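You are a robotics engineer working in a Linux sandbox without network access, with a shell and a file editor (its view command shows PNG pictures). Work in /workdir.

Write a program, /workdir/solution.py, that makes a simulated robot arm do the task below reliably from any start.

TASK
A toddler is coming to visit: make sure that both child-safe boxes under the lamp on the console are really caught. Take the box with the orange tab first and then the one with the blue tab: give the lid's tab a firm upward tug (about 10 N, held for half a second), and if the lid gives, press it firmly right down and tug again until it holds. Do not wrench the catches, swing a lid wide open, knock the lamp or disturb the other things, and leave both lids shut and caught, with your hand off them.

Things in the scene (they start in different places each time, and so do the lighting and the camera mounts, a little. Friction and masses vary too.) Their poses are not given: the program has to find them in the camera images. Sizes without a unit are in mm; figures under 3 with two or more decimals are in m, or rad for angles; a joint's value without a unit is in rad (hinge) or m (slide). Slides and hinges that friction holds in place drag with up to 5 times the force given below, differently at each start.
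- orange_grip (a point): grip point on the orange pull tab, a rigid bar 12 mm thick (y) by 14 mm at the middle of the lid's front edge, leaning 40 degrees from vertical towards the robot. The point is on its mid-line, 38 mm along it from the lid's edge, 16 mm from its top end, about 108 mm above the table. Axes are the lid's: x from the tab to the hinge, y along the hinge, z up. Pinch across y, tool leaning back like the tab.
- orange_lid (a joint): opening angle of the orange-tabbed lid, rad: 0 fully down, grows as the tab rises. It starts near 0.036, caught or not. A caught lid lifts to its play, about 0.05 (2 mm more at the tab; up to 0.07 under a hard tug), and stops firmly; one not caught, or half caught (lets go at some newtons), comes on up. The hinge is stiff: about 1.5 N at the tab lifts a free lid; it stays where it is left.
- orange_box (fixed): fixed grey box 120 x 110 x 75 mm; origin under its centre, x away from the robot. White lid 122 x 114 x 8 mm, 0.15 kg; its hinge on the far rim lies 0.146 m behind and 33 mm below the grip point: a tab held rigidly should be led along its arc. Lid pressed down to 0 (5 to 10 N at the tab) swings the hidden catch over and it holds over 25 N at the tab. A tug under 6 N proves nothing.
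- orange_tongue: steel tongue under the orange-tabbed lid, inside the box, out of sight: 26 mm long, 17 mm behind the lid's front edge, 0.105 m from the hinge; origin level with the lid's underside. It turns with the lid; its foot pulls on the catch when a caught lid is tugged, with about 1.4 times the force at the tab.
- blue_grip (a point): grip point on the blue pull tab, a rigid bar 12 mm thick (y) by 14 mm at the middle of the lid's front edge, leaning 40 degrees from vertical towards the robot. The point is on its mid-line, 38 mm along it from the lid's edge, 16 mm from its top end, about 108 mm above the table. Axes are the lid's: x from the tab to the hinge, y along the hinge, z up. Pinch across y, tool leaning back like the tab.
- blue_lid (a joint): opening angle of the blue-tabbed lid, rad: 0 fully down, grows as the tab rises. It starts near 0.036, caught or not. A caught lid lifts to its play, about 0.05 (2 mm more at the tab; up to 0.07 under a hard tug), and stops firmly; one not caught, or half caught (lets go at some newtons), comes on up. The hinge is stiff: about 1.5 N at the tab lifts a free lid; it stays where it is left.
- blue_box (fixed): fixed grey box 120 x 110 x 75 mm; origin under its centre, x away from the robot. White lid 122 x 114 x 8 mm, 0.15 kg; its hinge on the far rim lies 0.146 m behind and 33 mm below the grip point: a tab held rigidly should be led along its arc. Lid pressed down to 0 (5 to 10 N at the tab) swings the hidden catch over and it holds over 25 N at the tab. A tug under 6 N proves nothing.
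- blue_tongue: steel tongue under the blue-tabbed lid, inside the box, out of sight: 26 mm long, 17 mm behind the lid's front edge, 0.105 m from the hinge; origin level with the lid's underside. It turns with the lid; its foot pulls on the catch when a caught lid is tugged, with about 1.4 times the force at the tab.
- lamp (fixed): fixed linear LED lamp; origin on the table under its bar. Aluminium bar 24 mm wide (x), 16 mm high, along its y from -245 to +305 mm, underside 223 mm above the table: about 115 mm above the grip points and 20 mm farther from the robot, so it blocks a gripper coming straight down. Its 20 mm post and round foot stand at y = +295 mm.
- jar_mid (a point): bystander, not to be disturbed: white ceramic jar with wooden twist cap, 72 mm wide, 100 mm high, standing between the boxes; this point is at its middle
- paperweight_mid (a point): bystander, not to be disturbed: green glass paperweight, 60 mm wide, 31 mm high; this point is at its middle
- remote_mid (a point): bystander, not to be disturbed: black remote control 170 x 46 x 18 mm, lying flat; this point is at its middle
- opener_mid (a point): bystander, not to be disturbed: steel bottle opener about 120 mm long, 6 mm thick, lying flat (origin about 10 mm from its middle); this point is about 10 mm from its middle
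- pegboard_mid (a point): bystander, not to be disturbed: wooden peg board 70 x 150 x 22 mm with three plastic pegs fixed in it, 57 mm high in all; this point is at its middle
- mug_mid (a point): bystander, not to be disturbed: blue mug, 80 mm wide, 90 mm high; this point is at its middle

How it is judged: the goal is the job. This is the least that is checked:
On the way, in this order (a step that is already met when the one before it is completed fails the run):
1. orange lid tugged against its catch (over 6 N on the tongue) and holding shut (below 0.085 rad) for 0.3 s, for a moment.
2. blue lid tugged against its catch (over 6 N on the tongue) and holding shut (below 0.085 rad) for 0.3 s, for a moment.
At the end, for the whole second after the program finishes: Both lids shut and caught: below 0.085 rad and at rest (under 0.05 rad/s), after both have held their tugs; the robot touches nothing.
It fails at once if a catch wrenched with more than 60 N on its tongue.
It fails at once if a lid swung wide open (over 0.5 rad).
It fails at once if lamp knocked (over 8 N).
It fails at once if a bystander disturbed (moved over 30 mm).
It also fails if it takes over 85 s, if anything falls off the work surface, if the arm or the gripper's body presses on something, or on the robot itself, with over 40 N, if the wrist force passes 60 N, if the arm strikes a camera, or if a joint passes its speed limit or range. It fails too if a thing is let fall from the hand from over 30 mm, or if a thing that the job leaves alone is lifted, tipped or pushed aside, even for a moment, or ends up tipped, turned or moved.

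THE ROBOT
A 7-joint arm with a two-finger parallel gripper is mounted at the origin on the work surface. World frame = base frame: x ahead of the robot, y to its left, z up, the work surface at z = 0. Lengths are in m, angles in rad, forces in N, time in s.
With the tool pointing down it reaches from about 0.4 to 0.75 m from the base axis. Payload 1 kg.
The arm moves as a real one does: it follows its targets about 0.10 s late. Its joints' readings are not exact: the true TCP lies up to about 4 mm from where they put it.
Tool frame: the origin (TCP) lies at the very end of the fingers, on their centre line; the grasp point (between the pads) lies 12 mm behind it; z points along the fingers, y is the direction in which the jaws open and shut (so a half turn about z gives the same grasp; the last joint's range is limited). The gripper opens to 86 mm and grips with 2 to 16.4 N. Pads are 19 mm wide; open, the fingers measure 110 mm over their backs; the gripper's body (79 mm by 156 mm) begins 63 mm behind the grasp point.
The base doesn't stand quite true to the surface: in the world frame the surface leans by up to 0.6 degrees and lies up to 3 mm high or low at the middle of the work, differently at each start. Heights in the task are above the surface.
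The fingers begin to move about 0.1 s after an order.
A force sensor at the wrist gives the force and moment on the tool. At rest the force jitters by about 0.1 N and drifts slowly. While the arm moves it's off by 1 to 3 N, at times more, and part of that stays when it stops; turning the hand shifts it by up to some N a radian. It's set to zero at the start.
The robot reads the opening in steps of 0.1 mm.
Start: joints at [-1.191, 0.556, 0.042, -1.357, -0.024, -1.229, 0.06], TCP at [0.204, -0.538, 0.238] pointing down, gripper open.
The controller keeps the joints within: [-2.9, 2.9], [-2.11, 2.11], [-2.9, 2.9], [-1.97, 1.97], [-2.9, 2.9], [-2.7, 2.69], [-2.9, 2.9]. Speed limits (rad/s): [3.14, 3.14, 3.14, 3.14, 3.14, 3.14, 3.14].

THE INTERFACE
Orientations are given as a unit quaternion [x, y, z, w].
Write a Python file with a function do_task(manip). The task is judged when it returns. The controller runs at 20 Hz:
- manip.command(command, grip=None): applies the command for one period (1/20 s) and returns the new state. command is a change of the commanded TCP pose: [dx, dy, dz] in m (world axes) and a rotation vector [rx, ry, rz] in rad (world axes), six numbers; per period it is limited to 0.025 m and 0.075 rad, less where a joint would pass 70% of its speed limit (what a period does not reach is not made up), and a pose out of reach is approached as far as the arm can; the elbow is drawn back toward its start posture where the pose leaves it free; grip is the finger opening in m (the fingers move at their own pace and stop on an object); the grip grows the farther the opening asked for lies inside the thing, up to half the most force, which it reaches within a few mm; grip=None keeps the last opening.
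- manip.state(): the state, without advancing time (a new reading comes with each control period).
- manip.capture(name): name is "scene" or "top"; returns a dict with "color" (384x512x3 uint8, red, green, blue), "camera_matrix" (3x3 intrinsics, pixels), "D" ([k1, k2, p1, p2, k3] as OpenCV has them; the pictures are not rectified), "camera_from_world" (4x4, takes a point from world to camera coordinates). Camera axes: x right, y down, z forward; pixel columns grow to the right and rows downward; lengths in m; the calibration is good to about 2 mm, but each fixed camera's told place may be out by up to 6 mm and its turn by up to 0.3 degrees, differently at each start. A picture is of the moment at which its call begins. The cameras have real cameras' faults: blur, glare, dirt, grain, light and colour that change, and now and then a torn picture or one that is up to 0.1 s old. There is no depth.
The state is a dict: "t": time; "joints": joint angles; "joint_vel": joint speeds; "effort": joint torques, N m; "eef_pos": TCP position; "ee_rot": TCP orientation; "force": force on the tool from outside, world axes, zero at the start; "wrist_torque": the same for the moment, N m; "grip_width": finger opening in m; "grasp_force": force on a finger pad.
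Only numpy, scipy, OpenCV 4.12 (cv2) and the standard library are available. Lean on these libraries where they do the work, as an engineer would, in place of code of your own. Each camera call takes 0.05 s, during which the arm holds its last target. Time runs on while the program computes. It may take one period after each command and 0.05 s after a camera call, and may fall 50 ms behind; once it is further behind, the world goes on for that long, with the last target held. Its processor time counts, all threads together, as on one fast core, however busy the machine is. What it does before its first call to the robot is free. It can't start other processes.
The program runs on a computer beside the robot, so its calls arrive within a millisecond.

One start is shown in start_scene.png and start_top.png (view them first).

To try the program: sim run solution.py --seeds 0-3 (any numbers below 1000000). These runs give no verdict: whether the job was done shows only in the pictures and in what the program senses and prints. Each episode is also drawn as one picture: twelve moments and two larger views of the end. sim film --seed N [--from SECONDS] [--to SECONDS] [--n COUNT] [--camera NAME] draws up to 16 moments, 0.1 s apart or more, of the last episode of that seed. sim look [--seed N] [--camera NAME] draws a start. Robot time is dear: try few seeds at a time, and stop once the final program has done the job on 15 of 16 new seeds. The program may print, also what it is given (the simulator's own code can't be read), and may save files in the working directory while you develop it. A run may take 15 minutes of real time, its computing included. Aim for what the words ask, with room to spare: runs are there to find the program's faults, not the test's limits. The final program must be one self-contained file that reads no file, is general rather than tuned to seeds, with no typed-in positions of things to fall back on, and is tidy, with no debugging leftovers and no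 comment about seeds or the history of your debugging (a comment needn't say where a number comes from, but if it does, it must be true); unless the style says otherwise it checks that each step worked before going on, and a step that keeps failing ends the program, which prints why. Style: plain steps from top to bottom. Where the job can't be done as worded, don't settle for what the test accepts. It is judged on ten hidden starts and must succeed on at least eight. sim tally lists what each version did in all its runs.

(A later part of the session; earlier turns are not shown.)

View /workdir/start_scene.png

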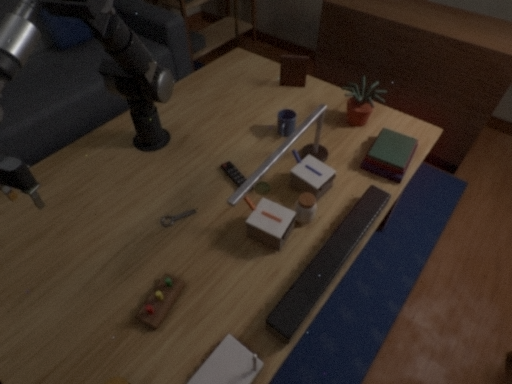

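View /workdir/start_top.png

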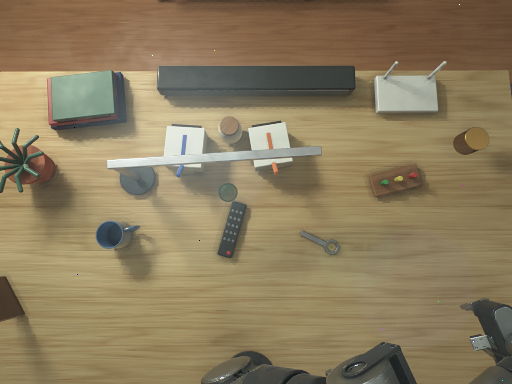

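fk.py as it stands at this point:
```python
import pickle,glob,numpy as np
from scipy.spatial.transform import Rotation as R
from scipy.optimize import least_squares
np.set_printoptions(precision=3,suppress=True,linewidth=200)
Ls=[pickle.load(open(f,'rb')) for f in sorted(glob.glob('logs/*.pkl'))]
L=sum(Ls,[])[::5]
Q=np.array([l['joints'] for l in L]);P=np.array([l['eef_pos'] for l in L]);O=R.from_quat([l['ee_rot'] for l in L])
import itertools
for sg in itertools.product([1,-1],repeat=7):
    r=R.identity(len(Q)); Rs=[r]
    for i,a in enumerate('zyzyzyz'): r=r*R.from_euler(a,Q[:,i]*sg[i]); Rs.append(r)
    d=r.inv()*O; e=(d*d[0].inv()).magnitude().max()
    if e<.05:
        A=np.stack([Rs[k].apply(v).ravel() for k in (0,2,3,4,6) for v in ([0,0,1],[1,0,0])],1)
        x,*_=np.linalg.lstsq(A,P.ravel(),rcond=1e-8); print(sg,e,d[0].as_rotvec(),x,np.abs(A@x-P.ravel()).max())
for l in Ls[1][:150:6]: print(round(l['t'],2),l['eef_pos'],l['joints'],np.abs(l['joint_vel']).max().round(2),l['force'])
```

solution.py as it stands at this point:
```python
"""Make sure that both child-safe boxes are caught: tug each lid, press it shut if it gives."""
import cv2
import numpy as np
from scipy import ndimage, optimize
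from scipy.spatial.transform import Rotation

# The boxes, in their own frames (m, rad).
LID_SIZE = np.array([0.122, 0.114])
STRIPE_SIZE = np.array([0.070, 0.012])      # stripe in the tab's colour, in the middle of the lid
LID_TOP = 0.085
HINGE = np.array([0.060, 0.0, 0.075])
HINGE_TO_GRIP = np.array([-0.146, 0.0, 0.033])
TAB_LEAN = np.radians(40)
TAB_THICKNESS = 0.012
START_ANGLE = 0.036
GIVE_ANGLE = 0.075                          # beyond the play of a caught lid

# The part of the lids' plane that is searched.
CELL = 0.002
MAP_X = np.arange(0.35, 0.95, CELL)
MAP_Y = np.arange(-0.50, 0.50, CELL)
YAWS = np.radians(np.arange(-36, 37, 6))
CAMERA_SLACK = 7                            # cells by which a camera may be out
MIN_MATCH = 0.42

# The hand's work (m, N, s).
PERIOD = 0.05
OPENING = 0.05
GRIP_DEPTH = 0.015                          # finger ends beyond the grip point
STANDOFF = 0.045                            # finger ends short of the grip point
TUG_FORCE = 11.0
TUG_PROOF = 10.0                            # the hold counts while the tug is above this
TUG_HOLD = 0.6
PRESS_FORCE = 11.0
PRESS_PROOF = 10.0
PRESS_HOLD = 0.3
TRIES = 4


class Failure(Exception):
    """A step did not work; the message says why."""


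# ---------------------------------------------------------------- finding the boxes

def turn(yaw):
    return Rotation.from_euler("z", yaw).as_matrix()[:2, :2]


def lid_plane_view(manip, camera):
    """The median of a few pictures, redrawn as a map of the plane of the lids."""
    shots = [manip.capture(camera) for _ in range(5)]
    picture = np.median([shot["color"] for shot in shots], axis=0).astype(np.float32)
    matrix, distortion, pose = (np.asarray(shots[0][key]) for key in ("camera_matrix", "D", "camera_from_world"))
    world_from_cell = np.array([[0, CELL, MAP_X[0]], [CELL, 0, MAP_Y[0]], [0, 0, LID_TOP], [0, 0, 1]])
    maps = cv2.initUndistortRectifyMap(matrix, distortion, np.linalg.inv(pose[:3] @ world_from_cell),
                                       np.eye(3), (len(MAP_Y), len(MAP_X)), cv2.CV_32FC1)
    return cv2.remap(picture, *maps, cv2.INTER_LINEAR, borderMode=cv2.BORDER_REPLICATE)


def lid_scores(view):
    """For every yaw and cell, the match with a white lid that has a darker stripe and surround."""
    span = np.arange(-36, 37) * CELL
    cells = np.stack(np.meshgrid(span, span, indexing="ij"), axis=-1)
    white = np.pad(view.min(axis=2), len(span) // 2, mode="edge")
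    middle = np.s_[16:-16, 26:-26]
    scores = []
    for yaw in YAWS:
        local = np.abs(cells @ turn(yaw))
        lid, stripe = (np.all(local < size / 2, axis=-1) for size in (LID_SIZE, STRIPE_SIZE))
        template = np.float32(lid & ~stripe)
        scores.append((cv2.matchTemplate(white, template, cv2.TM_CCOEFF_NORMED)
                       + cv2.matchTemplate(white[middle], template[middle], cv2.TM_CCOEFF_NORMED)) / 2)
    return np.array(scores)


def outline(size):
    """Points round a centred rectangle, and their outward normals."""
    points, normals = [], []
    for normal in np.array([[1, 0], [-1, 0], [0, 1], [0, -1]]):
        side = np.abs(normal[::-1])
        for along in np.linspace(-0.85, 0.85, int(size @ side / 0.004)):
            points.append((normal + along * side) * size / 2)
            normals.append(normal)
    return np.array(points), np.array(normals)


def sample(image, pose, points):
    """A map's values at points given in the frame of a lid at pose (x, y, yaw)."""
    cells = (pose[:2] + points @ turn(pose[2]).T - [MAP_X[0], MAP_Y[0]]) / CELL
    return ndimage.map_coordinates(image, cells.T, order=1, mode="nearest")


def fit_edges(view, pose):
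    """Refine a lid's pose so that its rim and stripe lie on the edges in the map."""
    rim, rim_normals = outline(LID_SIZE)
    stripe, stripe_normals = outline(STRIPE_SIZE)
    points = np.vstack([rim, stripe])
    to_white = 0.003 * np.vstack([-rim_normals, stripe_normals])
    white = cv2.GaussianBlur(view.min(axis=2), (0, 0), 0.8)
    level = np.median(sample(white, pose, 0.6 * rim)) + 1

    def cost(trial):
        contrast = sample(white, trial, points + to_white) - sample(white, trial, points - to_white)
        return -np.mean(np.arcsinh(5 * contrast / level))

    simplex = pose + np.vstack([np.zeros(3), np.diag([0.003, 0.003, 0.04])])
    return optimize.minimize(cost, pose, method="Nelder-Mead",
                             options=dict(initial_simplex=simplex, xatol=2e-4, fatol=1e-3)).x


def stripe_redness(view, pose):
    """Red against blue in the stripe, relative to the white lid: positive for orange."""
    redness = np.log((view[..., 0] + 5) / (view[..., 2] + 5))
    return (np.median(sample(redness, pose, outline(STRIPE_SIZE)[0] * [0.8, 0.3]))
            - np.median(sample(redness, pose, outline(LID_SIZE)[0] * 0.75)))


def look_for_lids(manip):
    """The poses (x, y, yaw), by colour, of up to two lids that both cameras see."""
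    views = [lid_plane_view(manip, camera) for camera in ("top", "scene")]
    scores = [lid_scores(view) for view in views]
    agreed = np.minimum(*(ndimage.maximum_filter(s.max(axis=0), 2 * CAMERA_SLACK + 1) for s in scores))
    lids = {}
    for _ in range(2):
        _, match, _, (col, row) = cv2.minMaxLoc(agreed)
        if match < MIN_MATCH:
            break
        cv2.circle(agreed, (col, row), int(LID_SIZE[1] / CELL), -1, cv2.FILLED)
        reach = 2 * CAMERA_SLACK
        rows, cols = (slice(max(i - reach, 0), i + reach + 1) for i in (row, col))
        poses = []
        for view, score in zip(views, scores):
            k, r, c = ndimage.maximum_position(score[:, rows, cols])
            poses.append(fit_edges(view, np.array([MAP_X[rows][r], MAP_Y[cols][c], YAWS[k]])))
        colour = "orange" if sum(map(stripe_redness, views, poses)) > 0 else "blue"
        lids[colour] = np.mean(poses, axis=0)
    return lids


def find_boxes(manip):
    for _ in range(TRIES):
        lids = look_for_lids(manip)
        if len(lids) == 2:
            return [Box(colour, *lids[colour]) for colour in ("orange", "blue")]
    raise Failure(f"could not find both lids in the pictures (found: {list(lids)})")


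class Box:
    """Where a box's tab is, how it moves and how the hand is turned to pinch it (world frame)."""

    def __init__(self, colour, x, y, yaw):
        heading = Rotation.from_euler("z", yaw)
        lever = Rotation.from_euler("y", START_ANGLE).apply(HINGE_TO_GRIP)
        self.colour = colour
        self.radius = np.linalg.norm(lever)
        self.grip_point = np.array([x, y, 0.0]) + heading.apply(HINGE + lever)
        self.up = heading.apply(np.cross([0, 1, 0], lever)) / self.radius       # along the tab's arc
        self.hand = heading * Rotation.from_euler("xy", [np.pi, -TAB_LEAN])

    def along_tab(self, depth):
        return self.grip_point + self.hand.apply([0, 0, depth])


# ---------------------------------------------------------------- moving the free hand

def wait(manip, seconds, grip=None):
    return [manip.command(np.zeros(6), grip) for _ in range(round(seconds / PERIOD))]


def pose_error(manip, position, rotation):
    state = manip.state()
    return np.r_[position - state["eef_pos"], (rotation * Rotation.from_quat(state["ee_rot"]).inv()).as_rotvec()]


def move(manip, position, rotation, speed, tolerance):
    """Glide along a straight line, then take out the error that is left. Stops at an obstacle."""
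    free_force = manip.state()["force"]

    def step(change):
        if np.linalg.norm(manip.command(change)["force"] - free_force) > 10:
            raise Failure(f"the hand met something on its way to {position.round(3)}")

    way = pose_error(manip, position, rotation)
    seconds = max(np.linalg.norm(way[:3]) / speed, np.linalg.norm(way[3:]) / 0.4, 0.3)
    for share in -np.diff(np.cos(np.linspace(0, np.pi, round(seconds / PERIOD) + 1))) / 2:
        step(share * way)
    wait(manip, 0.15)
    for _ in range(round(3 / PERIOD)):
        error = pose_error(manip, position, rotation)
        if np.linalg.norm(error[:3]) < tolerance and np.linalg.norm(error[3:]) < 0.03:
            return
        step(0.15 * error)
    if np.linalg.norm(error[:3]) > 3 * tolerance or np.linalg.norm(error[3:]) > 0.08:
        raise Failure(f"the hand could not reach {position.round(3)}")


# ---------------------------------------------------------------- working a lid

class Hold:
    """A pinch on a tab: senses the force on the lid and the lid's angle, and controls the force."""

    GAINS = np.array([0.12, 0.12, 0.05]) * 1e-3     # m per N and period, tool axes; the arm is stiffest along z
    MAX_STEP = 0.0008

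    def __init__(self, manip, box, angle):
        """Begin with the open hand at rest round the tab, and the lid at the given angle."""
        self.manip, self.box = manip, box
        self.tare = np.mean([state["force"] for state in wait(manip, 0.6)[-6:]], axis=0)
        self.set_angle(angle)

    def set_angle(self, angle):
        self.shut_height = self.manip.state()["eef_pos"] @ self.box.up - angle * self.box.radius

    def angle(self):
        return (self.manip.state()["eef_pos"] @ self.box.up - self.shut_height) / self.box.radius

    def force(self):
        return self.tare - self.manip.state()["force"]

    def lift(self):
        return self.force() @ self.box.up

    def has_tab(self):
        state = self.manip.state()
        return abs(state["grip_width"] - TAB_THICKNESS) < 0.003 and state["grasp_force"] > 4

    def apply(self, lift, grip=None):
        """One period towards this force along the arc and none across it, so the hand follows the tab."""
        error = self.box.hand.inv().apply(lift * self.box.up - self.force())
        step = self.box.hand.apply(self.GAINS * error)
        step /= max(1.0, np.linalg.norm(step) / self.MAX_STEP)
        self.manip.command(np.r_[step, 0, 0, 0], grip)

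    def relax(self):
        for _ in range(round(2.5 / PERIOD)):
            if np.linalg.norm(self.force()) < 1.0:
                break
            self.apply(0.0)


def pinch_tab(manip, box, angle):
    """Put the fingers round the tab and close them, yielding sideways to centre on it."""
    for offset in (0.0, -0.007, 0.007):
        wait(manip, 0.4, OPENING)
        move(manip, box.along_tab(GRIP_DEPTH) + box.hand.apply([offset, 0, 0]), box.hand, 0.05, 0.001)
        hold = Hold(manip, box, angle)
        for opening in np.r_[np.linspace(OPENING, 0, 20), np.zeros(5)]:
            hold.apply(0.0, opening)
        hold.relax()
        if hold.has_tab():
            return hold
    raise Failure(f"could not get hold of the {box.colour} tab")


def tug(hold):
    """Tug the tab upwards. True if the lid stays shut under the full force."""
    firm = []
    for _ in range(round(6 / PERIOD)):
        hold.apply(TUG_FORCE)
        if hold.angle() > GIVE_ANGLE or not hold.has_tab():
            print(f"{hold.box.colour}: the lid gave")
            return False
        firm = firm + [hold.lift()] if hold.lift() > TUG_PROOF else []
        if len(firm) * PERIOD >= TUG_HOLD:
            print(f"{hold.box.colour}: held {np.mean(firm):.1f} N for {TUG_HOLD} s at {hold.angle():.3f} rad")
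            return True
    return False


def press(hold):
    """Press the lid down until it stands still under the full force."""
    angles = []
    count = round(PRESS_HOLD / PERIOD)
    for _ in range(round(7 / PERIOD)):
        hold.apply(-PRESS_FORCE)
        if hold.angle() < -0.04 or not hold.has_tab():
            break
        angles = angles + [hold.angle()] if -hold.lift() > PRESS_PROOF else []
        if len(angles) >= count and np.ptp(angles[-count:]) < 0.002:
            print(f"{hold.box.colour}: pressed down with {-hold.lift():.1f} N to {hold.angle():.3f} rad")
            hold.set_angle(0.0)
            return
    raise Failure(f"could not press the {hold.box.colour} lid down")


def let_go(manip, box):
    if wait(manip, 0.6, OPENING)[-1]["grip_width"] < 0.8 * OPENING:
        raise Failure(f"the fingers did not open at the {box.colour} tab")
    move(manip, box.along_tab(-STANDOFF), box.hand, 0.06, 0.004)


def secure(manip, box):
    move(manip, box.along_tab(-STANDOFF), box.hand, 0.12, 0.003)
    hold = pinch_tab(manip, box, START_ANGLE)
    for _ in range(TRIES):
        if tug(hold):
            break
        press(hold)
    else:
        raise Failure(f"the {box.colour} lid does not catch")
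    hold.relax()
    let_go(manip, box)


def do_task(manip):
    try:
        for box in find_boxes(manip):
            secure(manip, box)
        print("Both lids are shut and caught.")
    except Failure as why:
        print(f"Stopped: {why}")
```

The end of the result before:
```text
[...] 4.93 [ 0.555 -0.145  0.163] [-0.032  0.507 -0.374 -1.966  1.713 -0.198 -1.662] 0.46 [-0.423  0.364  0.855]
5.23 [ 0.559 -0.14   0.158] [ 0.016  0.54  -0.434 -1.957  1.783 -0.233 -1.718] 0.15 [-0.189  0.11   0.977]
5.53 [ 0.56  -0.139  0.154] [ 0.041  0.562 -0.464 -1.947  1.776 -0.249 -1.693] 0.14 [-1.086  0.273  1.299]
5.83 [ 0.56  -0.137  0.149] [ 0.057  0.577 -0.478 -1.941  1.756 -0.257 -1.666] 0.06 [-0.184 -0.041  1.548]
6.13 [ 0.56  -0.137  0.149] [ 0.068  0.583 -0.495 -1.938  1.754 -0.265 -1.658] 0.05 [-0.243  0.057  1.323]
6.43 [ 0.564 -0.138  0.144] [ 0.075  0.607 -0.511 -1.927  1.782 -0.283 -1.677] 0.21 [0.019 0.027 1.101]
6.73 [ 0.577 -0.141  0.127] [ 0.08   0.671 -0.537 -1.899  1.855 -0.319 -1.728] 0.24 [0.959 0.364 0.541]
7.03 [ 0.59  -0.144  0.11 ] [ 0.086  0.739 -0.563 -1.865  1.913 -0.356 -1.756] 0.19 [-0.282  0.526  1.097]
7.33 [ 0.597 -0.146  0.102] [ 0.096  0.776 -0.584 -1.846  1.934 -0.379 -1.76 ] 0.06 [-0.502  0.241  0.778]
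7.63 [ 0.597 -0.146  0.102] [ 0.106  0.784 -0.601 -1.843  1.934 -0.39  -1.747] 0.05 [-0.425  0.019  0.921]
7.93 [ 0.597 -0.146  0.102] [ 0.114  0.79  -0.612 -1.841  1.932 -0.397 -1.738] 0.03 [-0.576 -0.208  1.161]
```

```bash
cd /workdir; cat > fk.py <<'E'
import pickle,glob,numpy as np
from scipy.spatial.transform import Rotation as R
np.set_printoptions(precision=3,suppress=True,linewidth=220)
Ls=[pickle.load(open(f,'rb')) for f in sorted(glob.glob('logs/*.pkl'))]
L=sum(Ls,[])[::5]
Q=np.array([l['joints'] for l in L]);P=np.array([l['eef_pos'] for l in L])
sg=(1,1,1,-1,1,-1,1)
r=R.identity(len(Q)); Rs=[r]
for i,a in enumerate('zyzyzyz'): r=r*R.from_euler(a,Q[:,i]*sg[i]); Rs.append(r)
A=np.stack([Rs[k].apply(v).ravel() for k in range(8) for v in np.eye(3)],1)
x,*_=np.linalg.lstsq(A,P.ravel(),rcond=1e-8); print(x.reshape(8,3),np.abs(A@x-P.ravel()).max())
L=Ls[1]; C=np.cumsum([l['cmd'] for l in L],0)
i0=[i for i,l in enumerate(L) if l['t']>28.3][0]
for i in range(i0-30,i0+70,1):
    l=L[i]; print('%.2f'%l['t'],((C[i]-C[i0])[:3]*1e3).round(1),((l['eef_pos']-L[i0]['eef_pos'])*1e3).round(1),l['force'].round(1),((l['joints']-L[i0]['joints'])*1e3).round(1),(l['effort']-L[i0]['effort']).round(1))
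E
python3 fk.py
```

```text
[[ 0.     0.     0.141]
 [ 0.     0.047  0.141]
 [-0.     0.047  0.227]
 [-0.    -0.036  0.227]
 [-0.    -0.036  0.176]
 [-0.    -0.023  0.176]
 [-0.    -0.023  0.155]
 [ 0.    -0.     0.155]] 1.4432899320127035e-15
26.83 [ 0.9  4.4 -0.1] [1.4 5.2 0.3] [-0.2 -0.5  1. ] [  14.2   13.2  -26.6   26.3  146.8  -28.2 -134. ] [-2.2  0.7 -1.9 -1.7 -0.1 -0.2 -0.1]
26.88 [ 0.9  4.4 -0.1] [1.4 5.2 0.3] [-0.5 -0.6  1.1] [  14.    12.8  -25.6   25.5  140.5  -27.1 -127.9] [-2.2  0.7 -1.9 -1.7 -0.1 -0.3 -0.1]
26.93 [ 0.9  4.4 -0.1] [1.4 5.2 0.3] [-0.5 -0.4  0.9] [  13.8   12.4  -24.6   24.8  134.4  -26.1 -121.9] [-2.2  0.7 -1.9 -1.7 -0.1 -0.3 -0.1]
26.98 [ 0.9  4.4 -0.1] [1.4 5.2 0.3] [-0.5 -0.3  0.9] [  13.6   12.1  -23.7   24.1  128.4  -25.2 -116.1] [-2.2  0.7 -1.9 -1.7 -0.1 -0.3 -0.1]
27.03 [ 0.9  4.4 -0.1] [1.4 5.2 0.3] [-0.8 -0.4  1. ] [  13.4   11.8  -22.8   23.3  122.5  -24.2 -110.3] [-2.2  0.7 -1.9 -1.7 -0.1 -0.3 -0.1]
27.08 [ 0.9  4.4 -0.1] [1.4 5.2 0.3] [-0.5 -0.4  0.9] [  13.3   11.5  -21.9   22.6  116.7  -23.3 -104.7] [-2.2  0.7 -1.9 -1.7 -0.1 -0.3 -0.1]
27.13 [ 0.9  4.4 -0.1] [1.4 5.2 0.3] [-0.5 -0.5  1. ] [ 13.1  11.2 -21.   21.9 111.1 -22.4 -99.2] [-2.2  0.7 -1.9 -1.7 -0.1 -0.3 -0.1]
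27.18 [ 0.9  4.4 -0.1] [1.4 5.2 0.3] [-0.5 -0.3  1.1] [ 13.   10.9 -20.2  21.2 105.5 -21.5 -93.7] [-2.2  0.7 -1.9 -1.7 -0.1 -0.3 -0.1]
27.23 [ 1.   4.4 -0.1] [1.4 5.2 0.2] [-0.7 -0.6  1.2] [ 12.8  10.7 -19.4  20.6 100.  -20.6 -88.4] [-2.2  0.7 -1.9 -1.7 -0.1 -0.3 -0.1]
27.28 [ 0.9  4.4 -0.1] [1.4 5.2 0.3] [-0.5 -0.2  0.8] [ 12.7  10.4 -18.7  19.9  94.7 -19.8 -83.1] [-2.2  0.7 -1.9 -1.7 -0.1 -0.3 -0.1]
27.33 [ 0.9  4.4 -0.1] [1.4 5.2 0.3] [-0.6 -0.6  1. ] [ 12.6  10.1 -17.9  19.3  89.4 -19.  -78. ] [-2.2  0.7 -1.9 -1.7 -0.1 -0.3 -0.1]
27.38 [ 0.9  4.4 -0.1] [1.4 5.2 0.3] [-0.5 -0.3  0.7] [ 12.5   9.9 -17.2  18.6  84.2 -18.2 -72.9] [-2.2  0.7 -1.9 -1.7 -0.1 -0.2 -0.1]
27.43 [ 0.9  4.4 -0.1] [1.4 5.2 0.3] [-0.6 -0.4  1.2] [ 12.4   9.7 -16.5  18.   79.2 -17.3 -67.9] [-2.2  0.7 -1.9 -1.7 -0.1 -0.3 -0.1]
27.48 [ 0.9  4.4 -0.1] [1.4 5.3 0.3] [-0.7 -0.5  1.1] [ 12.3   9.4 -15.8  17.3  74.2 -16.6 -63. ] [-2.2  0.7 -1.9 -1.7 -0.1 -0.3 -0. ]
27.53 [ 0.9  4.4 -0.1] [1.4 5.3 0.2] [-0.6 -0.8  0.8] [ 12.2   9.2 -15.1  16.7  69.3 -15.8 -58.2] [-2.2  0.7 -1.9 -1.7 -0.1 -0.3 -0.1]
27.58 [ 0.9  4.3 -0.1] [1.4 5.3 0.2] [-0.6 -0.4  0.7] [ 12.1   9.  -14.5  16.1  64.5 -15.  -53.5] [-2.3  0.7 -1.8 -1.7 -0.1 -0.3 -0.1]
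27.63 [ 0.9  4.3 -0.2] [1.4 5.3 0.2] [-0.6 -0.6  0.7] [ 11.9   8.7 -13.8  15.4  59.8 -14.2 -48.9] [-2.2  0.8 -1.9 -1.7 -0.1 -0.2 -0.1]
27.68 [ 0.8  4.3 -0.2] [1.4 5.2 0.2] [-0.3 -0.3  1. ] [ 11.8   8.5 -13.1  14.8  55.1 -13.4 -44.4] [-2.2  0.8 -1.9 -1.7 -0.1 -0.3 -0.1]
27.73 [ 0.9  4.3 -0.2] [1.3 5.2 0.2] [-0.6 -0.2  1. ] [ 11.6   8.3 -12.5  14.1  50.6 -12.7 -40. ] [-2.2  0.8 -1.8 -1.7 -0.1 -0.3 -0.1]
27.78 [ 0.9  4.3 -0.2] [1.2 4.9 0.2] [-0.2 -2.   0.8] [ 11.5   8.2 -12.2  13.3  46.  -12.1 -36.3] [-2.2  0.7 -1.7 -1.6 -0.  -0.2 -0.1]
27.83 [ 0.9  4.2 -0.2] [1.  3.6 0.1] [-1.7 -1.6  1.6] [ 10.4   8.1 -12.4  11.9  41.7 -11.5 -31.3] [-1.2  0.3 -1.  -0.9 -0.1 -0.2 -0.1]
27.88 [ 0.8  4.  -0.1] [0.6 2.4 0.1] [-1.3 -3.   1.5] [  9.5   7.7 -12.4  10.2  37.3 -10.8 -27.6] [-0.6  0.5 -0.4 -0.4 -0.1 -0.2 -0.1]
27.93 [ 0.7  3.7 -0.1] [0.3 1.1 0.1] [-2.3 -3.4  2. ] [  8.3   7.4 -12.4   8.6  32.8 -10.  -23.9] [-0.   0.   0.3  0.1 -0.  -0.2 -0. ]
27.98 [ 0.5  3.3 -0.1] [ 0.  -0.1  0. ] [-2.2 -3.8  2.8] [  7.    6.9 -12.    7.   28.5  -9.2 -20.5] [ 0.8 -0.   0.8  0.6 -0.  -0.2 -0. ]
28.03 [0.4 2.9 0. ] [ 0. -0. -0.] [-1.2 -5.3  1.2] [  6.4   6.1 -10.5   6.1  24.1  -8.  -17.3] [ 0.5  0.   0.6  0.3  0.  -0.1 -0. ]
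28.08 [0.3 2.3 0.1] [-0. -0.  0.] [-0.8 -4.8  0.7] [  5.5   5.3  -9.1   5.1  19.8  -6.8 -14.1] [ 0.3 -0.4  0.5  0.2  0.  -0.1 -0. ]
28.13 [0.3 1.8 0.1] [-0. -0.  0.] [-0.6 -4.7  0.2] [  4.4   4.2  -7.3   4.1  15.6  -5.5 -11.1] [ 0.3 -0.2  0.3  0.   0.  -0.1  0. ]
28.18 [0.2 1.3 0. ] [-0. -0.  0.] [-0.6 -4.3  0.5] [ 3.3  3.1 -5.4  3.  11.5 -4.  -8.2] [ 0.1 -0.2  0.1 -0.   0.  -0.1  0. ]
28.23 [0.2 0.8 0. ] [-0. -0.  0.] [-0.6 -4.   0.5] [ 2.1  2.  -3.5  2.   7.6 -2.7 -5.4] [ 0.1  0.   0.  -0.1 -0.  -0.1 -0. ]
28.28 [0.1 0.4 0. ] [-0. -0.  0.] [-1.2 -4.1  0.5] [ 1.   1.  -1.7  1.   3.7 -1.3 -2.7] [ 0.1  0.1 -0.   0.   0.  -0.  -0. ]
28.33 [0. 0. 0.] [0. 0. 0.] [-1.2 -3.9  0.7] [0. 0. 0. 0. 0. 0. 0.] [0. 0. 0. 0. 0. 0. 0.]
28.38 [-0.1 -0.4 -0. ] [0. 0. 0.] [-0.9 -3.7  0.4] [-0.9 -0.9  1.6 -1.  -3.6  1.4  2.6] [-0. -0. -0. -0. -0.  0. -0.]
28.43 [-0.2 -0.8 -0.1] [0. 0. 0.] [-0.8 -3.7  0.3] [-1.8 -1.8  3.2 -2.  -7.1  2.8  5. ] [-0.1 -0.  -0.1 -0.  -0.   0.  -0. ]
28.48 [-0.2 -1.2 -0.1] [0. 0. 0.] [-0.8 -3.3  0.4] [ -2.7  -2.6   4.7  -2.9 -10.5   4.1   7.4] [-0.2 -0.1 -0.2 -0.1 -0.   0.  -0. ]
28.53 [-0.3 -1.5 -0.1] [0. 0. 0.] [-0.6 -3.3  0.3] [ -3.6  -3.4   6.1  -3.9 -13.8   5.4   9.8] [-0.3 -0.  -0.3 -0.1 -0.   0.  -0. ]
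28.58 [-0.4 -1.9 -0.2] [0. 0. 0.] [-0.6 -3.2  0.3] [ -4.4  -4.2   7.4  -4.7 -17.    6.6  12.1] [-0.5  0.  -0.4 -0.2 -0.   0.1 -0. ]
28.63 [-0.4 -2.2 -0.2] [ 0. -0.  0.] [-0.5 -2.7  0.2] [ -5.1  -4.9   8.7  -5.6 -20.1   7.8  14.3] [-0.7  0.1 -0.5 -0.3 -0.   0.  -0. ]
28.68 [-0.5 -2.5 -0.2] [ 0. -0.  0.] [-0.6 -2.6  0.2] [ -5.9  -5.6  10.   -6.4 -23.1   8.9  16.4] [-0.8  0.2 -0.7 -0.4 -0.   0.1 -0. ]
28.73 [-0.5 -2.7 -0.3] [ 0. -0.  0.] [-0.7 -2.1  0.8] [ -6.5  -6.2  11.1  -7.1 -26.    9.9  18.6] [-1.1  0.3 -0.9 -0.5 -0.   0.1 -0. ]
28.78 [-0.5 -2.9 -0.3] [ 0. -0. -0.] [-0.9 -1.7  0.8] [ -7.1  -6.7  12.1  -7.9 -28.8  10.9  20.7] [-1.3  0.4 -1.  -0.6 -0.   0.1 -0. ]
28.83 [-0.6 -3.1 -0.3] [ 0. -0. -0.] [-1.  -1.3  1. ] [ -7.7  -7.2  13.   -8.5 -31.5  11.8  22.9] [-1.5  0.6 -1.2 -0.7 -0.   0.1 -0. ]
28.88 [-0.2 -3.2  0.4] [ 0. -0.  0.] [-1.2 -0.8  0.8] [ -8.1  -7.6  13.8  -9.  -34.2  12.4  25. ] [-1.7  0.5 -1.5 -0.6 -0.   0.1 -0. ]
28.93 [ 0.2 -3.4  1.1] [-0.  -0.1  0. ] [-0.9 -0.5 -0.2] [ -8.4  -7.9  14.1  -9.1 -36.8  12.   27.3] [-1.9  0.1 -2.1 -0.3 -0.1 -0.2 -0. ]
28.98 [ 0.6 -3.5  1.7] [-0.  -0.1  0. ] [-0.6 -0.1 -0.7] [ -8.7  -8.2  14.5  -9.2 -39.6  11.6  29.7] [-2.  -0.3 -3.3  0.4 -0.1 -0.7 -0. ]
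29.03 [ 1.1 -3.6  2.4] [-0.  -0.1  0. ] [-0.4 -0.2 -2.1] [ -9.   -8.4  14.8  -9.3 -42.4  11.2  32.1] [-2.1 -0.7 -4.7  1.4 -0.1 -1.3 -0. ]
29.08 [ 1.5 -3.7  3. ] [-0.  -0.1  0.1] [ 0.3 -0.4 -1.9] [ -9.3  -8.7  14.8  -9.  -45.5  10.   34.6] [-2.2 -1.  -6.4  2.7 -0.1 -1.3 -0. ]
29.13 [ 2.  -3.8  3.6] [ 0.  -0.1  0.3] [ 1.   0.1 -2. ] [ -9.6  -9.3  14.9  -8.6 -48.6   8.7  37. ] [-2.3 -0.7 -8.2  4.1 -0.1 -1.4 -0. ]
29.18 [ 2.6 -3.8  4.3] [ 0.1 -0.1  0.5] [ 1.5  0.1 -2.1] [ -9.9  -9.7  14.9  -8.3 -51.8   7.2  39.5] [ -2.3  -0.5 -10.1   5.   -0.1  -1.5  -0. ]
29.23 [ 3.1 -3.9  4.8] [ 0.1 -0.1  0.6] [ 0.7 -0.2 -1.5] [-10.3 -10.1  14.8  -7.2 -54.8   4.3  42.2] [ -2.2  -0.7 -11.6   5.1  -0.1  -1.4  -0. ]
29.28 [ 3.6 -3.9  5.5] [ 0.2 -0.2  0.9] [-0.9  0.7 -2.1] [-10.4 -10.4  13.9  -5.8 -57.7   0.6  44.8] [ -2.5  -0.8 -11.6   5.3  -0.1  -1.2  -0. ]
29.33 [ 4.1 -3.9  6.1] [ 0.3 -0.2  1.4] [-1.7  1.3 -1.6] [-10.  -10.8  12.5  -4.3 -60.8  -2.7  47.3] [ -3.2  -0.6 -11.9   5.7  -0.2  -0.9  -0. ]
29.38 [ 4.5 -3.9  6.8] [ 0.4 -0.2  1.9] [-1.6  1.  -3.8] [ -9.8 -11.1  11.3  -2.9 -63.8  -6.3  50.1] [ -3.2  -0.6 -12.4   6.1  -0.2  -0.6  -0. ]
29.43 [ 4.8 -3.8  7.3] [ 0.4 -0.3  1.9] [-2.5  2.  -4.5] [ -9.6 -10.8  10.5  -1.7 -66.7  -9.3  53.3] [ -3.1  -1.9 -13.3   6.6  -0.3  -0.3  -0. ]
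29.48 [ 5.1 -3.6  7.7] [ 0.4 -0.3  2. ] [-3.1  2.3 -5.3] [ -9.5 -10.6   9.7  -0.6 -69.6 -11.9  56.5] [ -2.9  -2.8 -14.1   7.1  -0.4  -0.   -0. ]
29.53 [ 5.3 -3.4  8. ] [ 0.5 -0.3  2. ] [-3.3  2.9 -6.9] [ -9.3 -10.4   9.    0.3 -72.6 -14.2  59.7] [ -2.3  -3.4 -14.9   7.5  -0.4   0.3  -0. ]
29.58 [ 5.4 -3.1  8.2] [ 0.5 -0.3  2. ] [-3.7  3.3 -8.4] [ -9.  -10.1   8.4   1.  -75.4 -16.   63. ] [ -1.5  -3.8 -15.7   8.   -0.5   0.5  -0. ]
29.63 [ 5.4 -2.8  8.3] [ 0.5 -0.3  2.1] [ -4.1   3.7 -10. ] [ -8.8  -9.9   7.9   1.6 -78.2 -17.5  66.3] [ -0.4  -3.9 -16.5   8.4  -0.6   0.9  -0. ]
29.68 [ 5.3 -2.4  8.2] [ 0.5 -0.4  2.1] [ -4.6   4.3 -11.1] [ -8.5  -9.7   7.4   2.  -80.9 -18.6  69.6] [  1.1  -3.3 -17.    8.6  -0.6   1.   -0. ]
29.73 [ 5.2 -1.9  8. ] [ 0.5 -0.4  2.1] [ -4.5   4.6 -11.3] [ -8.4  -9.6   7.3   2.1 -83.3 -19.1  72.9] [  2.7  -1.8 -17.5   8.8  -0.6   1.2  -0. ]
29.78 [ 5.  -1.4  7.8] [ 0.5 -0.4  2.2] [ -3.9   4.5 -12.2] [ -8.3  -9.6   7.2   2.  -85.8 -19.3  76.3] [  2.7  -0.  -17.7   8.6  -0.6   1.2  -0. ]
29.83 [ 4.9 -0.8  7.6] [ 0.5 -0.4  2.2] [ -3.1   3.5 -13. ] [ -7.8  -9.3   6.9   1.9 -88.1 -19.2  79.8] [  3.    1.9 -17.7   8.6  -0.6   1.4  -0. ]
29.88 [ 4.8 -0.4  7.3] [ 0.5 -0.4  2.3] [ -2.2   3.2 -14.7] [ -7.2  -9.    6.2   1.9 -90.6 -19.3  83.2] [  3.5   3.6 -18.    9.2  -0.6   2.3   0. ]
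29.93 [ 4.8 -0.   6.9] [ 0.9 -0.5  3.2] [ -3.3   2.1 -14.2] [ -5.8  -9.2   4.5   1.9 -93.2 -18.6  86.9] [  3.2   5.7 -17.4   9.4  -0.6   3.   -0. ]
29.98 [4.6 0.3 6.5] [ 1.4 -0.6  4.5] [ -4.1   2.2 -12.6] [ -4.5  -9.7   2.5   2.1 -95.5 -17.6  90.6] [  3.1   8.2 -16.7   9.3  -0.6   3.1  -0. ]
30.03 [4.5 0.5 6.2] [ 1.7 -0.7  5. ] [ -4.7   2.2 -12.5] [ -3.4  -9.4   1.4   1.7 -97.8 -16.   93.8] [  3.3  10.6 -16.7   9.6  -0.6   3.3  -0. ]
30.08 [4.2 0.8 5.9] [ 1.8 -0.7  5.2] [ -5.5   1.5 -12.9] [  -2.6   -9.2    0.9    1.1 -100.   -14.5   97. ] [  3.7  12.8 -16.7   9.7  -0.7   3.4  -0. ]
30.13 [3.9 0.9 5.6] [ 2.2 -0.8  6. ] [ -5.6   0.9 -12. ] [  -2.    -9.4    0.     0.9 -102.4  -12.9  100.1] [  3.9  14.  -16.1   9.2  -0.6   3.5  -0. ]
30.18 [3.5 1.  5. ] [ 2.4 -0.8  6.4] [ -6.1   1.2 -12. ] [  -1.5   -9.5   -0.5    0.7 -104.6  -11.9  103.1] [  4.2  14.6 -15.6   8.1  -0.6   3.5  -0.1]
30.23 [3.  1.1 4.3] [ 2.5 -0.8  6.4] [ -6.6   0.4 -12.1] [  -1.2   -9.3   -0.5    0.2 -106.5  -11.1  105.6] [  4.4  15.5 -14.7   6.7  -0.7   3.7  -0. ]
30.28 [2.5 1.2 3.7] [ 2.5 -0.8  6.4] [ -7.1   0.3 -12.2] [  -1.    -9.2   -0.4   -0.2 -108.3  -10.3  108.1] [  4.6  16.5 -13.7   5.3  -0.7   3.9  -0. ]
30.33 [2.1 1.3 3. ] [ 2.5 -0.8  6.4] [ -7.6   0.1 -12.3] [  -0.8   -9.2   -0.3   -0.8 -110.    -9.1  110.5] [  4.6  15.7 -12.7   5.1  -0.7   4.1  -0. ]
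30.38 [1.6 1.4 2.4] [ 2.5 -0.8  6.4] [ -7.9   0.7 -11.7] [  -0.1   -8.8   -0.3   -2.1 -111.8   -6.3  112.6] [  4.1  15.3 -11.6   5.1  -0.7   4.   -0. ]
30.43 [1.1 1.5 1.8] [ 2.5 -0.9  6.4] [ -8.2   1.3 -11. ] [   0.4   -8.5   -0.3   -3.4 -113.6   -3.4  114.7] [  3.9  15.6 -10.6   4.9  -0.6   3.9  -0. ]
30.48 [0.6 1.6 1.2] [ 2.5 -0.9  6.4] [ -7.9   1.4 -10.5] [   1.    -8.3   -0.2   -4.7 -115.2   -0.6  116.9] [ 3.7 15.9 -9.7  4.6 -0.6  3.8 -0. ]
30.53 [0.1 1.7 0.5] [ 2.5 -0.9  6.5] [ -7.9   2.1 -10.7] [   1.6   -8.    -0.1   -6.  -116.7    2.3  118.8] [ 3.5 16.  -8.8  4.4 -0.6  3.7 -0. ]
30.58 [-0.4  1.9 -0.1] [ 2.5 -0.9  6.5] [ -7.    2.3 -10.3] [   2.1   -7.7   -0.    -7.3 -118.1    5.1  120.9] [ 3.4 16.2 -7.9  4.1 -0.6  3.6 -0. ]
30.63 [-0.8  2.  -0.7] [ 2.5 -0.9  6.5] [ -7.7   2.4 -10.2] [   2.8   -7.4   -0.    -8.6 -119.5    7.9  122.6] [ 3.3 16.4 -7.1  3.9 -0.6  3.5 -0. ]
30.68 [-1.3  2.2 -1.3] [ 2.6 -0.9  6.5] [-7.8  2.5 -9.3] [   3.3   -7.1   -0.    -9.8 -120.7   10.8  124.5] [ 3.2 16.5 -6.8  3.6 -0.5  3.4 -0. ]
30.73 [-1.8  2.4 -1.9] [ 2.6 -0.9  6.6] [-7.3  2.3 -8.3] [   3.8   -6.9    0.2  -11.2 -122.    13.9  126.3] [ 3.3 17.  -6.8  3.5 -0.5  3.3 -0. ]
30.78 [-2.3  2.5 -2.6] [ 2.6 -0.9  6.6] [-7.6  2.  -7.9] [   4.2   -6.7    0.4  -12.6 -123.1   16.7  127.9] [ 3.4 17.5 -6.5  3.3 -0.5  3.2 -0. ]
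30.83 [-2.8  2.7 -3.2] [ 2.6 -0.9  6.6] [-7.7  1.9 -7.3] [   4.7   -6.5    0.6  -13.9 -124.1   19.7  129.6] [ 3.4 17.8 -6.1  3.2 -0.4  3.  -0. ]
30.88 [-3.3  2.8 -3.8] [ 2.6 -0.9  6.6] [-7.1  1.8 -6.6] [   5.1   -6.3    0.9  -15.2 -125.    22.6  131.2] [ 3.5 18.2 -5.9  3.  -0.4  2.9 -0. ]
30.93 [-3.8  3.  -4.4] [ 2.6 -0.9  6.6] [-7.6  1.6 -5.4] [   5.5   -6.1    1.1  -16.5 -125.9   25.6  132.8] [ 3.6 18.6 -5.6  2.8 -0.4  2.8  0. ]
30.98 [-4.3  3.1 -5. ] [ 2.6 -0.9  6.6] [-7.8  1.3 -4.7] [   5.9   -5.9    1.3  -17.8 -126.7   28.5  134.3] [ 3.7 18.9 -5.3  2.7 -0.4  2.6 -0. ]
31.03 [-4.8  3.2 -5.6] [ 2.6 -0.9  6.6] [-7.6  1.4 -4.3] [   6.3   -5.7    1.5  -19.1 -127.4   31.5  135.6] [ 3.7 19.2 -5.   2.5 -0.4  2.5  0. ]
31.08 [-5.4  3.4 -6.1] [ 2.6 -0.9  6.6] [-7.1  1.3 -3.7] [   6.7   -5.5    1.8  -20.5 -128.1   34.5  136.9] [ 3.8 19.5 -4.8  2.3 -0.3  2.4 -0. ]
31.13 [-5.9  3.5 -6.7] [ 2.7 -0.9  6.6] [-7.   1.  -3.2] [   7.1   -5.3    2.   -21.8 -128.7   37.5  138.1] [ 3.9 19.8 -4.5  2.1 -0.3  2.2 -0. ]
31.18 [-6.4  3.6 -7.3] [ 2.7 -0.9  6.6] [-7.1  0.7 -2.8] [   7.5   -5.1    2.3  -23.1 -129.3   40.4  139.3] [ 4.  20.1 -4.3  1.9 -0.3  2.1  0. ]
31.23 [-7.   3.7 -7.9] [ 2.7 -0.9  6.6] [-6.8  0.9 -2.1] [   7.8   -4.9    2.5  -24.4 -129.7   43.4  140.4] [ 4.  20.4 -4.   1.6 -0.2  1.9  0. ]
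31.28 [-7.5  3.8 -8.5] [ 2.7 -0.8  6.6] [-6.6  0.9 -1.8] [   8.2   -4.7    2.8  -25.7 -130.1   46.4  141.5] [ 4.1 20.7 -3.7  1.5 -0.2  1.8 -0. ]
31.33 [-8.   4.  -9.1] [ 2.7 -0.8  6.6] [-6.2  0.5 -0.9] [   8.5   -4.5    3.1  -27.  -130.5   49.4  142.4] [ 4.2 21.  -3.5  1.2 -0.2  1.7 -0. ]
31.38 [-8.6  4.1 -9.7] [ 2.7 -0.8  6.6] [-6.2  0.5 -0.1] [   8.9   -4.3    3.4  -28.3 -130.8   52.4  143.3] [ 4.3 21.3 -3.2  1.1 -0.2  1.5  0. ]
31.43 [ -9.1   4.2 -10.2] [ 2.7 -0.8  6.6] [-6.   0.6  0.4] [   9.2   -4.1    3.7  -29.6 -131.    55.4  144.1] [ 4.4 21.5 -3.   0.8 -0.2  1.4 -0. ]
31.48 [ -9.7   4.3 -10.8] [ 2.7 -0.8  6.6] [-5.8  0.5  0.2] [   9.6   -3.9    3.9  -30.8 -131.1   58.4  144.9] [ 4.5 21.8 -2.8  0.6 -0.1  1.2 -0. ]
31.53 [-10.2   4.4 -11.4] [ 2.7 -0.8  6.6] [-5.7  0.2  1.1] [   9.9   -3.7    4.2  -32.1 -131.2   61.4  145.6] [ 4.6 22.  -2.6  0.4 -0.1  1.1 -0. ]
31.58 [-10.8   4.5 -11.9] [ 2.7 -0.8  6.6] [-5.5  0.   1.5] [  10.2   -3.5    4.5  -33.4 -131.3   64.4  146.4] [ 4.7 22.2 -2.3  0.2 -0.1  1.   0. ]
31.63 [-11.3   4.6 -12.5] [ 2.7 -0.8  6.6] [-5.1  0.3  1.7] [  10.5   -3.3    4.8  -34.7 -131.4   67.4  147. ] [ 4.8 22.4 -2.1 -0.   0.   0.8 -0. ]
31.68 [-11.9   4.7 -13.1] [ 2.7 -0.8  6.5] [-4.2 -0.4  2.8] [  10.8   -3.1    5.3  -36.  -131.5   70.4  147.5] [ 5.1 24.  -1.1 -0.7  0.2  0.5 -0. ]
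31.73 [-12.4   4.8 -13.7] [ 2.5 -0.7  5.9] [-1.8 -2.1  3.3] [  10.5   -2.5    6.7  -37.8 -131.7   74.2  148.3] [ 6.  25.  -0.  -1.4  0.6 -0.2 -0. ]
31.78 [-12.9   4.7 -14.3] [ 2.  -0.5  4. ] [ 1.5 -3.5  2.7] [   9.9   -0.5    9.4  -40.  -131.8   78.5  149.5] [ 7.5 23.9  0.6 -2.3  1.  -0.9 -0. ]
```

```bash
cd /workdir; python3 - <<'E'
s=open('solution.py').read()
a=s.index('class Hold:'); b=s.index('def do_task')
s=s[:a]+'''class Hold:
    """A pinch on a tab. Senses the force on the lid and the lid's angle, and loads the lid."""

    GAINS = np.array([0.09, 0.03, 0.025]) * 1e-3    # m per N and period, tool axes; the wrist yields most along x
    MAX_STEP = 0.0004

    def __init__(self, manip, box, angle):
        """Close the fingers, which stand round the tab of a lid at the given angle."""
        self.manip, self.box = manip, box
        self.tare = np.mean([state["force"] for state in wait(manip, 0.5)[-6:]], axis=0)
        self.target = np.array(manip.state()["eef_pos"])
        self.set_angle(angle)
        close_fingers(manip)

    def set_angle(self, angle):
        self.shut_height = self.manip.state()["eef_pos"] @ self.box.up - angle * self.box.radius

    def angle(self):
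        return (self.manip.state()["eef_pos"] @ self.box.up - self.shut_height) / self.box.radius

    def force(self):
        return self.tare - self.manip.state()["force"]

    def lift(self):
        return self.force() @ self.box.up

    def has_tab(self):
        state = self.manip.state()
        return abs(state["grip_width"] - TAB_THICKNESS) < 0.003 and state["grasp_force"] > 4

    def shift(self, step):
        self.target += step
        self.manip.command(np.r_[step, 0, 0, 0])

    def load(self, lift):
        """One period of building up this force along the tab's arc, with little force across it.

        The joints stick, so correcting to and fro would jolt the tab: the target stays put once the force is there.
        """
        step = np.zeros(3)
        if self.lift() / lift < 1:
            error = self.box.hand.inv().apply(1.1 * lift * self.box.up - self.force())
            step = self.box.hand.apply(self.GAINS * error)
        self.shift(step / max(1.0, np.linalg.norm(step) / self.MAX_STEP))

    def unload(self):
        """Take the strain out of the arm by bringing its target back to where the hand is."""
        slack = self.manip.state()["eef_pos"] - self.target
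        for share in ease(0.7):
            self.shift(share * slack)
        wait(self.manip, 0.15)


def close_fingers(manip):
    for opening in np.arange(manip.state()["grip_width"], 0, -0.003):
        wait(manip, PERIOD, opening)
    return wait(manip, 0.25, 0.0)[-1]


def feel_for_tab(manip, box):
    """Find by a trial pinch where the hand is centred on the tab."""
    across = box.hand.apply([0, 1, 0])
    for offset in (0.0, -0.008, 0.008):
        place = box.along_tab(GRIP_DEPTH) + box.hand.apply([offset, 0, 0])
        move(manip, place, box.hand, 0.05, 0.001)
        before, after = manip.state(), close_fingers(manip)
        gap = after["grip_width"] - TAB_THICKNESS
        if gap > -0.003:
            side = np.sign((after["force"] - before["force"]) @ across)
            return place + ((after["eef_pos"] - place) @ across + side * max(gap, 0) / 2) * across
        wait(manip, 0.5, OPENING)
    raise Failure(f"the fingers did not find the {box.colour} tab")


def pinch_tab(manip, box):
    place = feel_for_tab(manip, box)
    wait(manip, 0.3, 3 * TAB_THICKNESS)
    move(manip, place, box.hand, 0.02, 0.001)
    hold = Hold(manip, box, START_ANGLE)
    if not hold.has_tab():
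        raise Failure(f"could not get hold of the {box.colour} tab")
    return hold


def tug(hold):
    """Tug the tab upwards. True if the lid stays shut under the full force."""
    firm = []
    peak = 0
    for _ in range(round(8 / PERIOD)):
        hold.load(TUG_FORCE)
        peak = max(peak, hold.lift())
        if hold.angle() > GIVE_ANGLE or not hold.has_tab():
            print(f"{hold.box.colour}: the lid gave at {peak:.1f} N")
            return False
        firm = firm + [hold.lift()] if hold.lift() > TUG_PROOF else []
        if len(firm) * PERIOD >= TUG_HOLD:
            print(f"{hold.box.colour}: held {np.mean(firm):.1f} N for {TUG_HOLD} s at {hold.angle():.3f} rad")
            return True
    return False


def press(hold):
    """Press the lid down until it stands still under the full force."""
    angles = []
    count = round(PRESS_HOLD / PERIOD)
    for _ in range(round(9 / PERIOD)):
        hold.load(-PRESS_FORCE)
        if hold.angle() < -0.04 or not hold.has_tab():
            break
        angles = angles + [hold.angle()] if -hold.lift() > PRESS_PROOF else []
        if len(angles) >= count and np.ptp(angles[-count:]) < 0.002:
            print(f"{hold.box.colour}: pressed down with {-hold.lift():.1f} N to {hold.angle():.3f} rad")
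            hold.set_angle(0.0)
            return
    raise Failure(f"could not press the {hold.box.colour} lid down")


def let_go(manip, box):
    if wait(manip, 0.6, OPENING)[-1]["grip_width"] < 0.8 * OPENING:
        raise Failure(f"the fingers did not open at the {box.colour} tab")
    move(manip, box.along_tab(-STANDOFF), box.hand, 0.06, 0.004)


def secure(manip, box):
    wait(manip, PERIOD, OPENING)
    move(manip, box.along_tab(-STANDOFF), box.hand, 0.12, 0.003)
    hold = pinch_tab(manip, box)
    for _ in range(TRIES):
        caught = tug(hold)
        hold.unload()
        if caught:
            break
        press(hold)
        hold.unload()
    else:
        raise Failure(f"the {box.colour} lid does not catch")
    let_go(manip, box)


'''+s[b:]
s=s.replace('''def pose_error''','''def ease(seconds):
    """The share of a smooth motion that falls to each period."""
    return -np.diff(np.cos(np.linspace(0, np.pi, round(seconds / PERIOD) + 1))) / 2


def pose_error''').replace("for share in -np.diff(np.cos(np.linspace(0, np.pi, round(seconds / PERIOD) + 1))) / 2:","for share in ease(seconds):")
open('solution.py','w').write(s)
w=open('wrap.txt').read()
w=w.replace("if f.f_code.co_name=='apply': h=f.f_locals['self']","if f.f_code.co_name=='secure': h=f.f_locals.get('hold')").replace("'relax'","'unload'")
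w+='''        import itertools
        for ph,g in itertools.groupby(m.log,lambda l:l['ph']):
            g=list(g)
            if ph in('tug','press','unload','sliptest') and g[0]['h']:
                F=np.array([l['h'][2] for l in g]); A=[l['h'][0] for l in g]; T=[l['h'][1] for l in g]
                print('  %-6s t=%.1f +%.1f a %.3f>%.3f max %.3f lift %.1f..%.1f |F|max %.1f'%(ph,g[0]['t'],len(g)*.05,A[0],A[-1],max(A),min(T),max(T),np.linalg.norm(F,axis=1).max()),F[0].round(1),F[-1].round(1))
'''
open('wrap.txt','w').write(w)
E
cat solution.py wrap.txt > dev.py; sim run dev.py --seeds 0-3
```

```text
seed 0: ran (37.63 s, 0.17 s of it while the program computed)
  peaks (forces smoothed over 0.04 s; joint_speed as a share of its limit): {'wrist_N': 14.94, 'joint_speed': 0.56}
  printed:
    orange: the lid gave at 7.1 N
    orange: pressed down with 11.7 N to -0.002 rad
    orange: held 12.9 N for 0.6 s at 0.054 rad
    blue: held 13.4 N for 0.6 s at 0.052 rad
    Both lids are shut and caught.
    log 1799188170157688637 maxq [1.19 1.01 0.94 1.97 1.82 1.23 1.94]
      tug    t=10.9 +1.3 a 0.035>0.078 max 0.078 lift -0.5..7.1 |F|max 8.2 [0.1 0.8 0.6] [7.1 3.2 2.7]
      unload t=12.2 +0.9 a 0.080>0.084 max 0.084 lift 3.0..4.5 |F|max 12.2 [7.2 3.6 2.9] [8.1 3.6 6.3]
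      press  t=13.1 +3.5 a 0.084>-0.002 max 0.085 lift -11.7..4.2 |F|max 11.7 [8.1 3.8 6.5] [-10.2   0.9   5.8]
      unload t=16.6 +0.9 a -0.000>-0.002 max 0.000 lift -11.9..-9.2 |F|max 12.7 [-10.    0.7   5.6] [-6.8  3.   7.2]
      tug    t=17.4 +2.5 a -0.002>0.054 max 0.054 lift -9.6..13.8 |F|max 14.3 [-6.7  3.1  7.2] [13.3 -1.7 -5.1]
      unload t=19.9 +0.9 a 0.054>0.055 max 0.055 lift 9.8..13.9 |F|max 14.7 [13.2 -1.5 -5.1] [11.1  1.3 -1.3]
      tug    t=31.6 +1.9 a 0.033>0.052 max 0.052 lift 0.3..14.8 |F|max 15.0 [-0.  -3.  -0.5] [13.2 -0.9 -7. ]
      unload t=33.5 +0.9 a 0.052>0.056 max 0.056 lift 13.5..14.9 |F|max 15.3 [13.3 -0.7 -6.7] [12.6 -2.1 -7.7]
seed 1: ran (37.48 s, 0.17 s of it while the program computed)
  peaks (forces smoothed over 0.04 s; joint_speed as a share of its limit): {'wrist_N': 15.54, 'joint_speed': 0.52}
  printed:
    orange: the lid gave at 3.5 N
    orange: pressed down with 11.2 N to -0.010 rad
    orange: held 13.8 N for 0.6 s at 0.062 rad
    blue: held 13.0 N for 0.6 s at 0.051 rad
    Both lids are shut and caught.
    log 1799188170427606271 maxq [1.19 0.66 0.57 1.97 1.71 1.23 1.71]
      tug    t=11.5 +1.8 a 0.031>0.076 max 0.076 lift 0.4..3.5 |F|max 6.8 [ 0.2 -0.8 -0.5] [ 5.7 -1.1  3.1]
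      unload t=13.3 +0.9 a 0.078>0.057 max 0.079 lift -2.6..3.0 |F|max 15.0 [ 5.8 -0.9  3.1] [ 5.3  1.2 10.7]
      press  t=14.1 +3.9 a 0.057>-0.010 max 0.057 lift -11.7..3.7 |F|max 13.2 [ 5.2  1.1 10.8] [-6.4  1.6 10.4]
      unload t=18.0 +0.9 a -0.000>-0.014 max -0.000 lift -14.3..-6.9 |F|max 15.4 [-6.5  1.9 10.7] [ 0.5  0.7 14.1]
      tug    t=18.8 +2.2 a -0.014>0.062 max 0.062 lift -7.9..16.2 |F|max 16.3 [ 0.1  0.8 13.9] [13.1 -0.9 -5.7]
      unload t=21.0 +0.9 a 0.062>0.072 max 0.072 lift 7.2..14.2 |F|max 15.5 [13.2 -0.9 -5.4] [13.6  1.8  6.7]
      tug    t=31.9 +1.7 a 0.036>0.051 max 0.051 lift -0.2..13.7 |F|max 14.0 [ 0.1  0.3 -0.4] [12.6 -0.5 -5.3]
      unload t=33.6 +0.9 a 0.051>0.054 max 0.054 lift -0.5..13.6 |F|max 15.6 [12.7 -0.3 -5.3] [ 8.7  0.1 12.6]
seed 2: ran (37.38 s, 0.18 s of it while the program computed)
  peaks (forces smoothed over 0.04 s; joint_speed as a share of its limit): {'wrist_N': 15.78, 'joint_speed': 0.48}
  printed:
    orange: the lid gave at 10.8 N
    orange: pressed down with 10.7 N to -0.003 rad
    orange: held 13.5 N for 0.6 s at 0.053 rad
    blue: held 14.8 N for 0.6 s at 0.056 rad
    Both lids are shut and caught.
    log 1799188170324513967 maxq [1.19 0.94 0.94 1.97 2.03 1.23 1.81]
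      tug    t=11.5 +2.1 a 0.033>0.075 max 0.075 lift -1.6..10.8 |F|max 11.4 [-0.3 -2.4 -1.9] [ 6.8 -2.4  6.9]
      unload t=13.7 +0.9 a 0.076>0.094 max 0.094 lift 1.2..2.8 |F|max 12.7 [ 7.1 -2.1  5.5] [ 4.  -3.8  1.2]
      press  t=14.5 +3.2 a 0.094>-0.003 max 0.095 lift -10.8..3.0 |F|max 11.0 [ 4.2 -3.8  0.8] [-8.5 -1.6  6.5]
      unload t=17.7 +0.9 a -0.000>-0.002 max -0.000 lift -13.4..-7.5 |F|max 13.6 [-8.9 -1.6  6.9] [-4.8 -1.5  6.2]
      tug    t=18.6 +2.7 a -0.002>0.053 max 0.053 lift -7.9..15.0 |F|max 15.2 [-5.  -1.4  6.6] [12.9 -1.6 -7.1]
      unload t=21.2 +0.9 a 0.053>0.060 max 0.060 lift 12.3..14.8 |F|max 15.4 [13.  -1.5 -7. ] [10.7 -3.8 -8.3]
      tug    t=31.3 +2.0 a 0.036>0.056 max 0.056 lift 0.0..16.2 |F|max 16.6 [-0.1  1.2 -0.3] [13.7  2.8 -6.8]
      unload t=33.3 +0.9 a 0.058>0.067 max 0.067 lift 13.4..16.1 |F|max 16.9 [13.8  3.3 -6.7] [13.   6.  -5.8]
seed 3: ran (37.53 s, 0.18 s of it while the program computed)
  peaks (forces smoothed over 0.04 s; joint_speed as a share of its limit): {'wrist_N': 15.13, 'joint_speed': 0.29}
  printed:
    orange: the lid gave at 5.5 N
    orange: pressed down with 11.1 N to -0.006 rad
    orange: held 12.7 N for 0.6 s at 0.054 rad
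    blue: held 13.3 N for 0.6 s at 0.051 rad
    Both lids are shut and caught.
    log 1799188171176014056 maxq [1.19 0.86 0.84 1.96 2.   1.23 1.98]
      tug    t=11.1 +1.6 a 0.032>0.076 max 0.076 lift 1.3..5.5 |F|max 7.1 [ 0.4 -1.3 -1.6] [7.  0.7 1.3]
      unload t=12.6 +0.9 a 0.078>0.082 max 0.082 lift 3.8..4.7 |F|max 10.8 [6.6 0.6 1.2] [ 7.9 -0.1  3.5]
      press  t=13.5 +3.5 a 0.082>-0.006 max 0.083 lift -11.1..4.8 |F|max 11.2 [ 7.7 -0.3  4. ] [-9.6  0.   5.6]
      unload t=16.9 +0.9 a -0.000>-0.002 max -0.000 lift -14.1..-10.6 |F|max 15.3 [-10.1   0.4   5.9] [-7.9  2.  12.6]
      tug    t=17.8 +2.6 a -0.002>0.054 max 0.054 lift -13.8..13.6 |F|max 15.0 [-8.   2.  12.6] [12.2 -0.7 -6.2]
      unload t=20.3 +0.9 a 0.054>0.055 max 0.055 lift 12.9..13.8 |F|max 14.7 [12.4 -0.7 -5.7] [11.9 -1.1 -6.2]
      tug    t=32.0 +1.7 a 0.035>0.051 max 0.051 lift -1.0..14.2 |F|max 14.4 [ 0.1  0.2 -0.2] [12.3  1.9 -7. ]
      unload t=33.7 +0.9 a 0.051>0.053 max 0.053 lift 12.7..14.8 |F|max 15.3 [12.3  2.  -6.6] [11.7  1.3 -5.7]
seed 0 drawn, picture: /workdir/pics/film_24_0.png
seed 1 drawn, picture: /workdir/pics/film_24_1.png
seed 2 drawn, picture: /workdir/pics/film_24_2.png
seed 3 drawn, picture: /workdir/pics/film_24_3.png
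4 run
```

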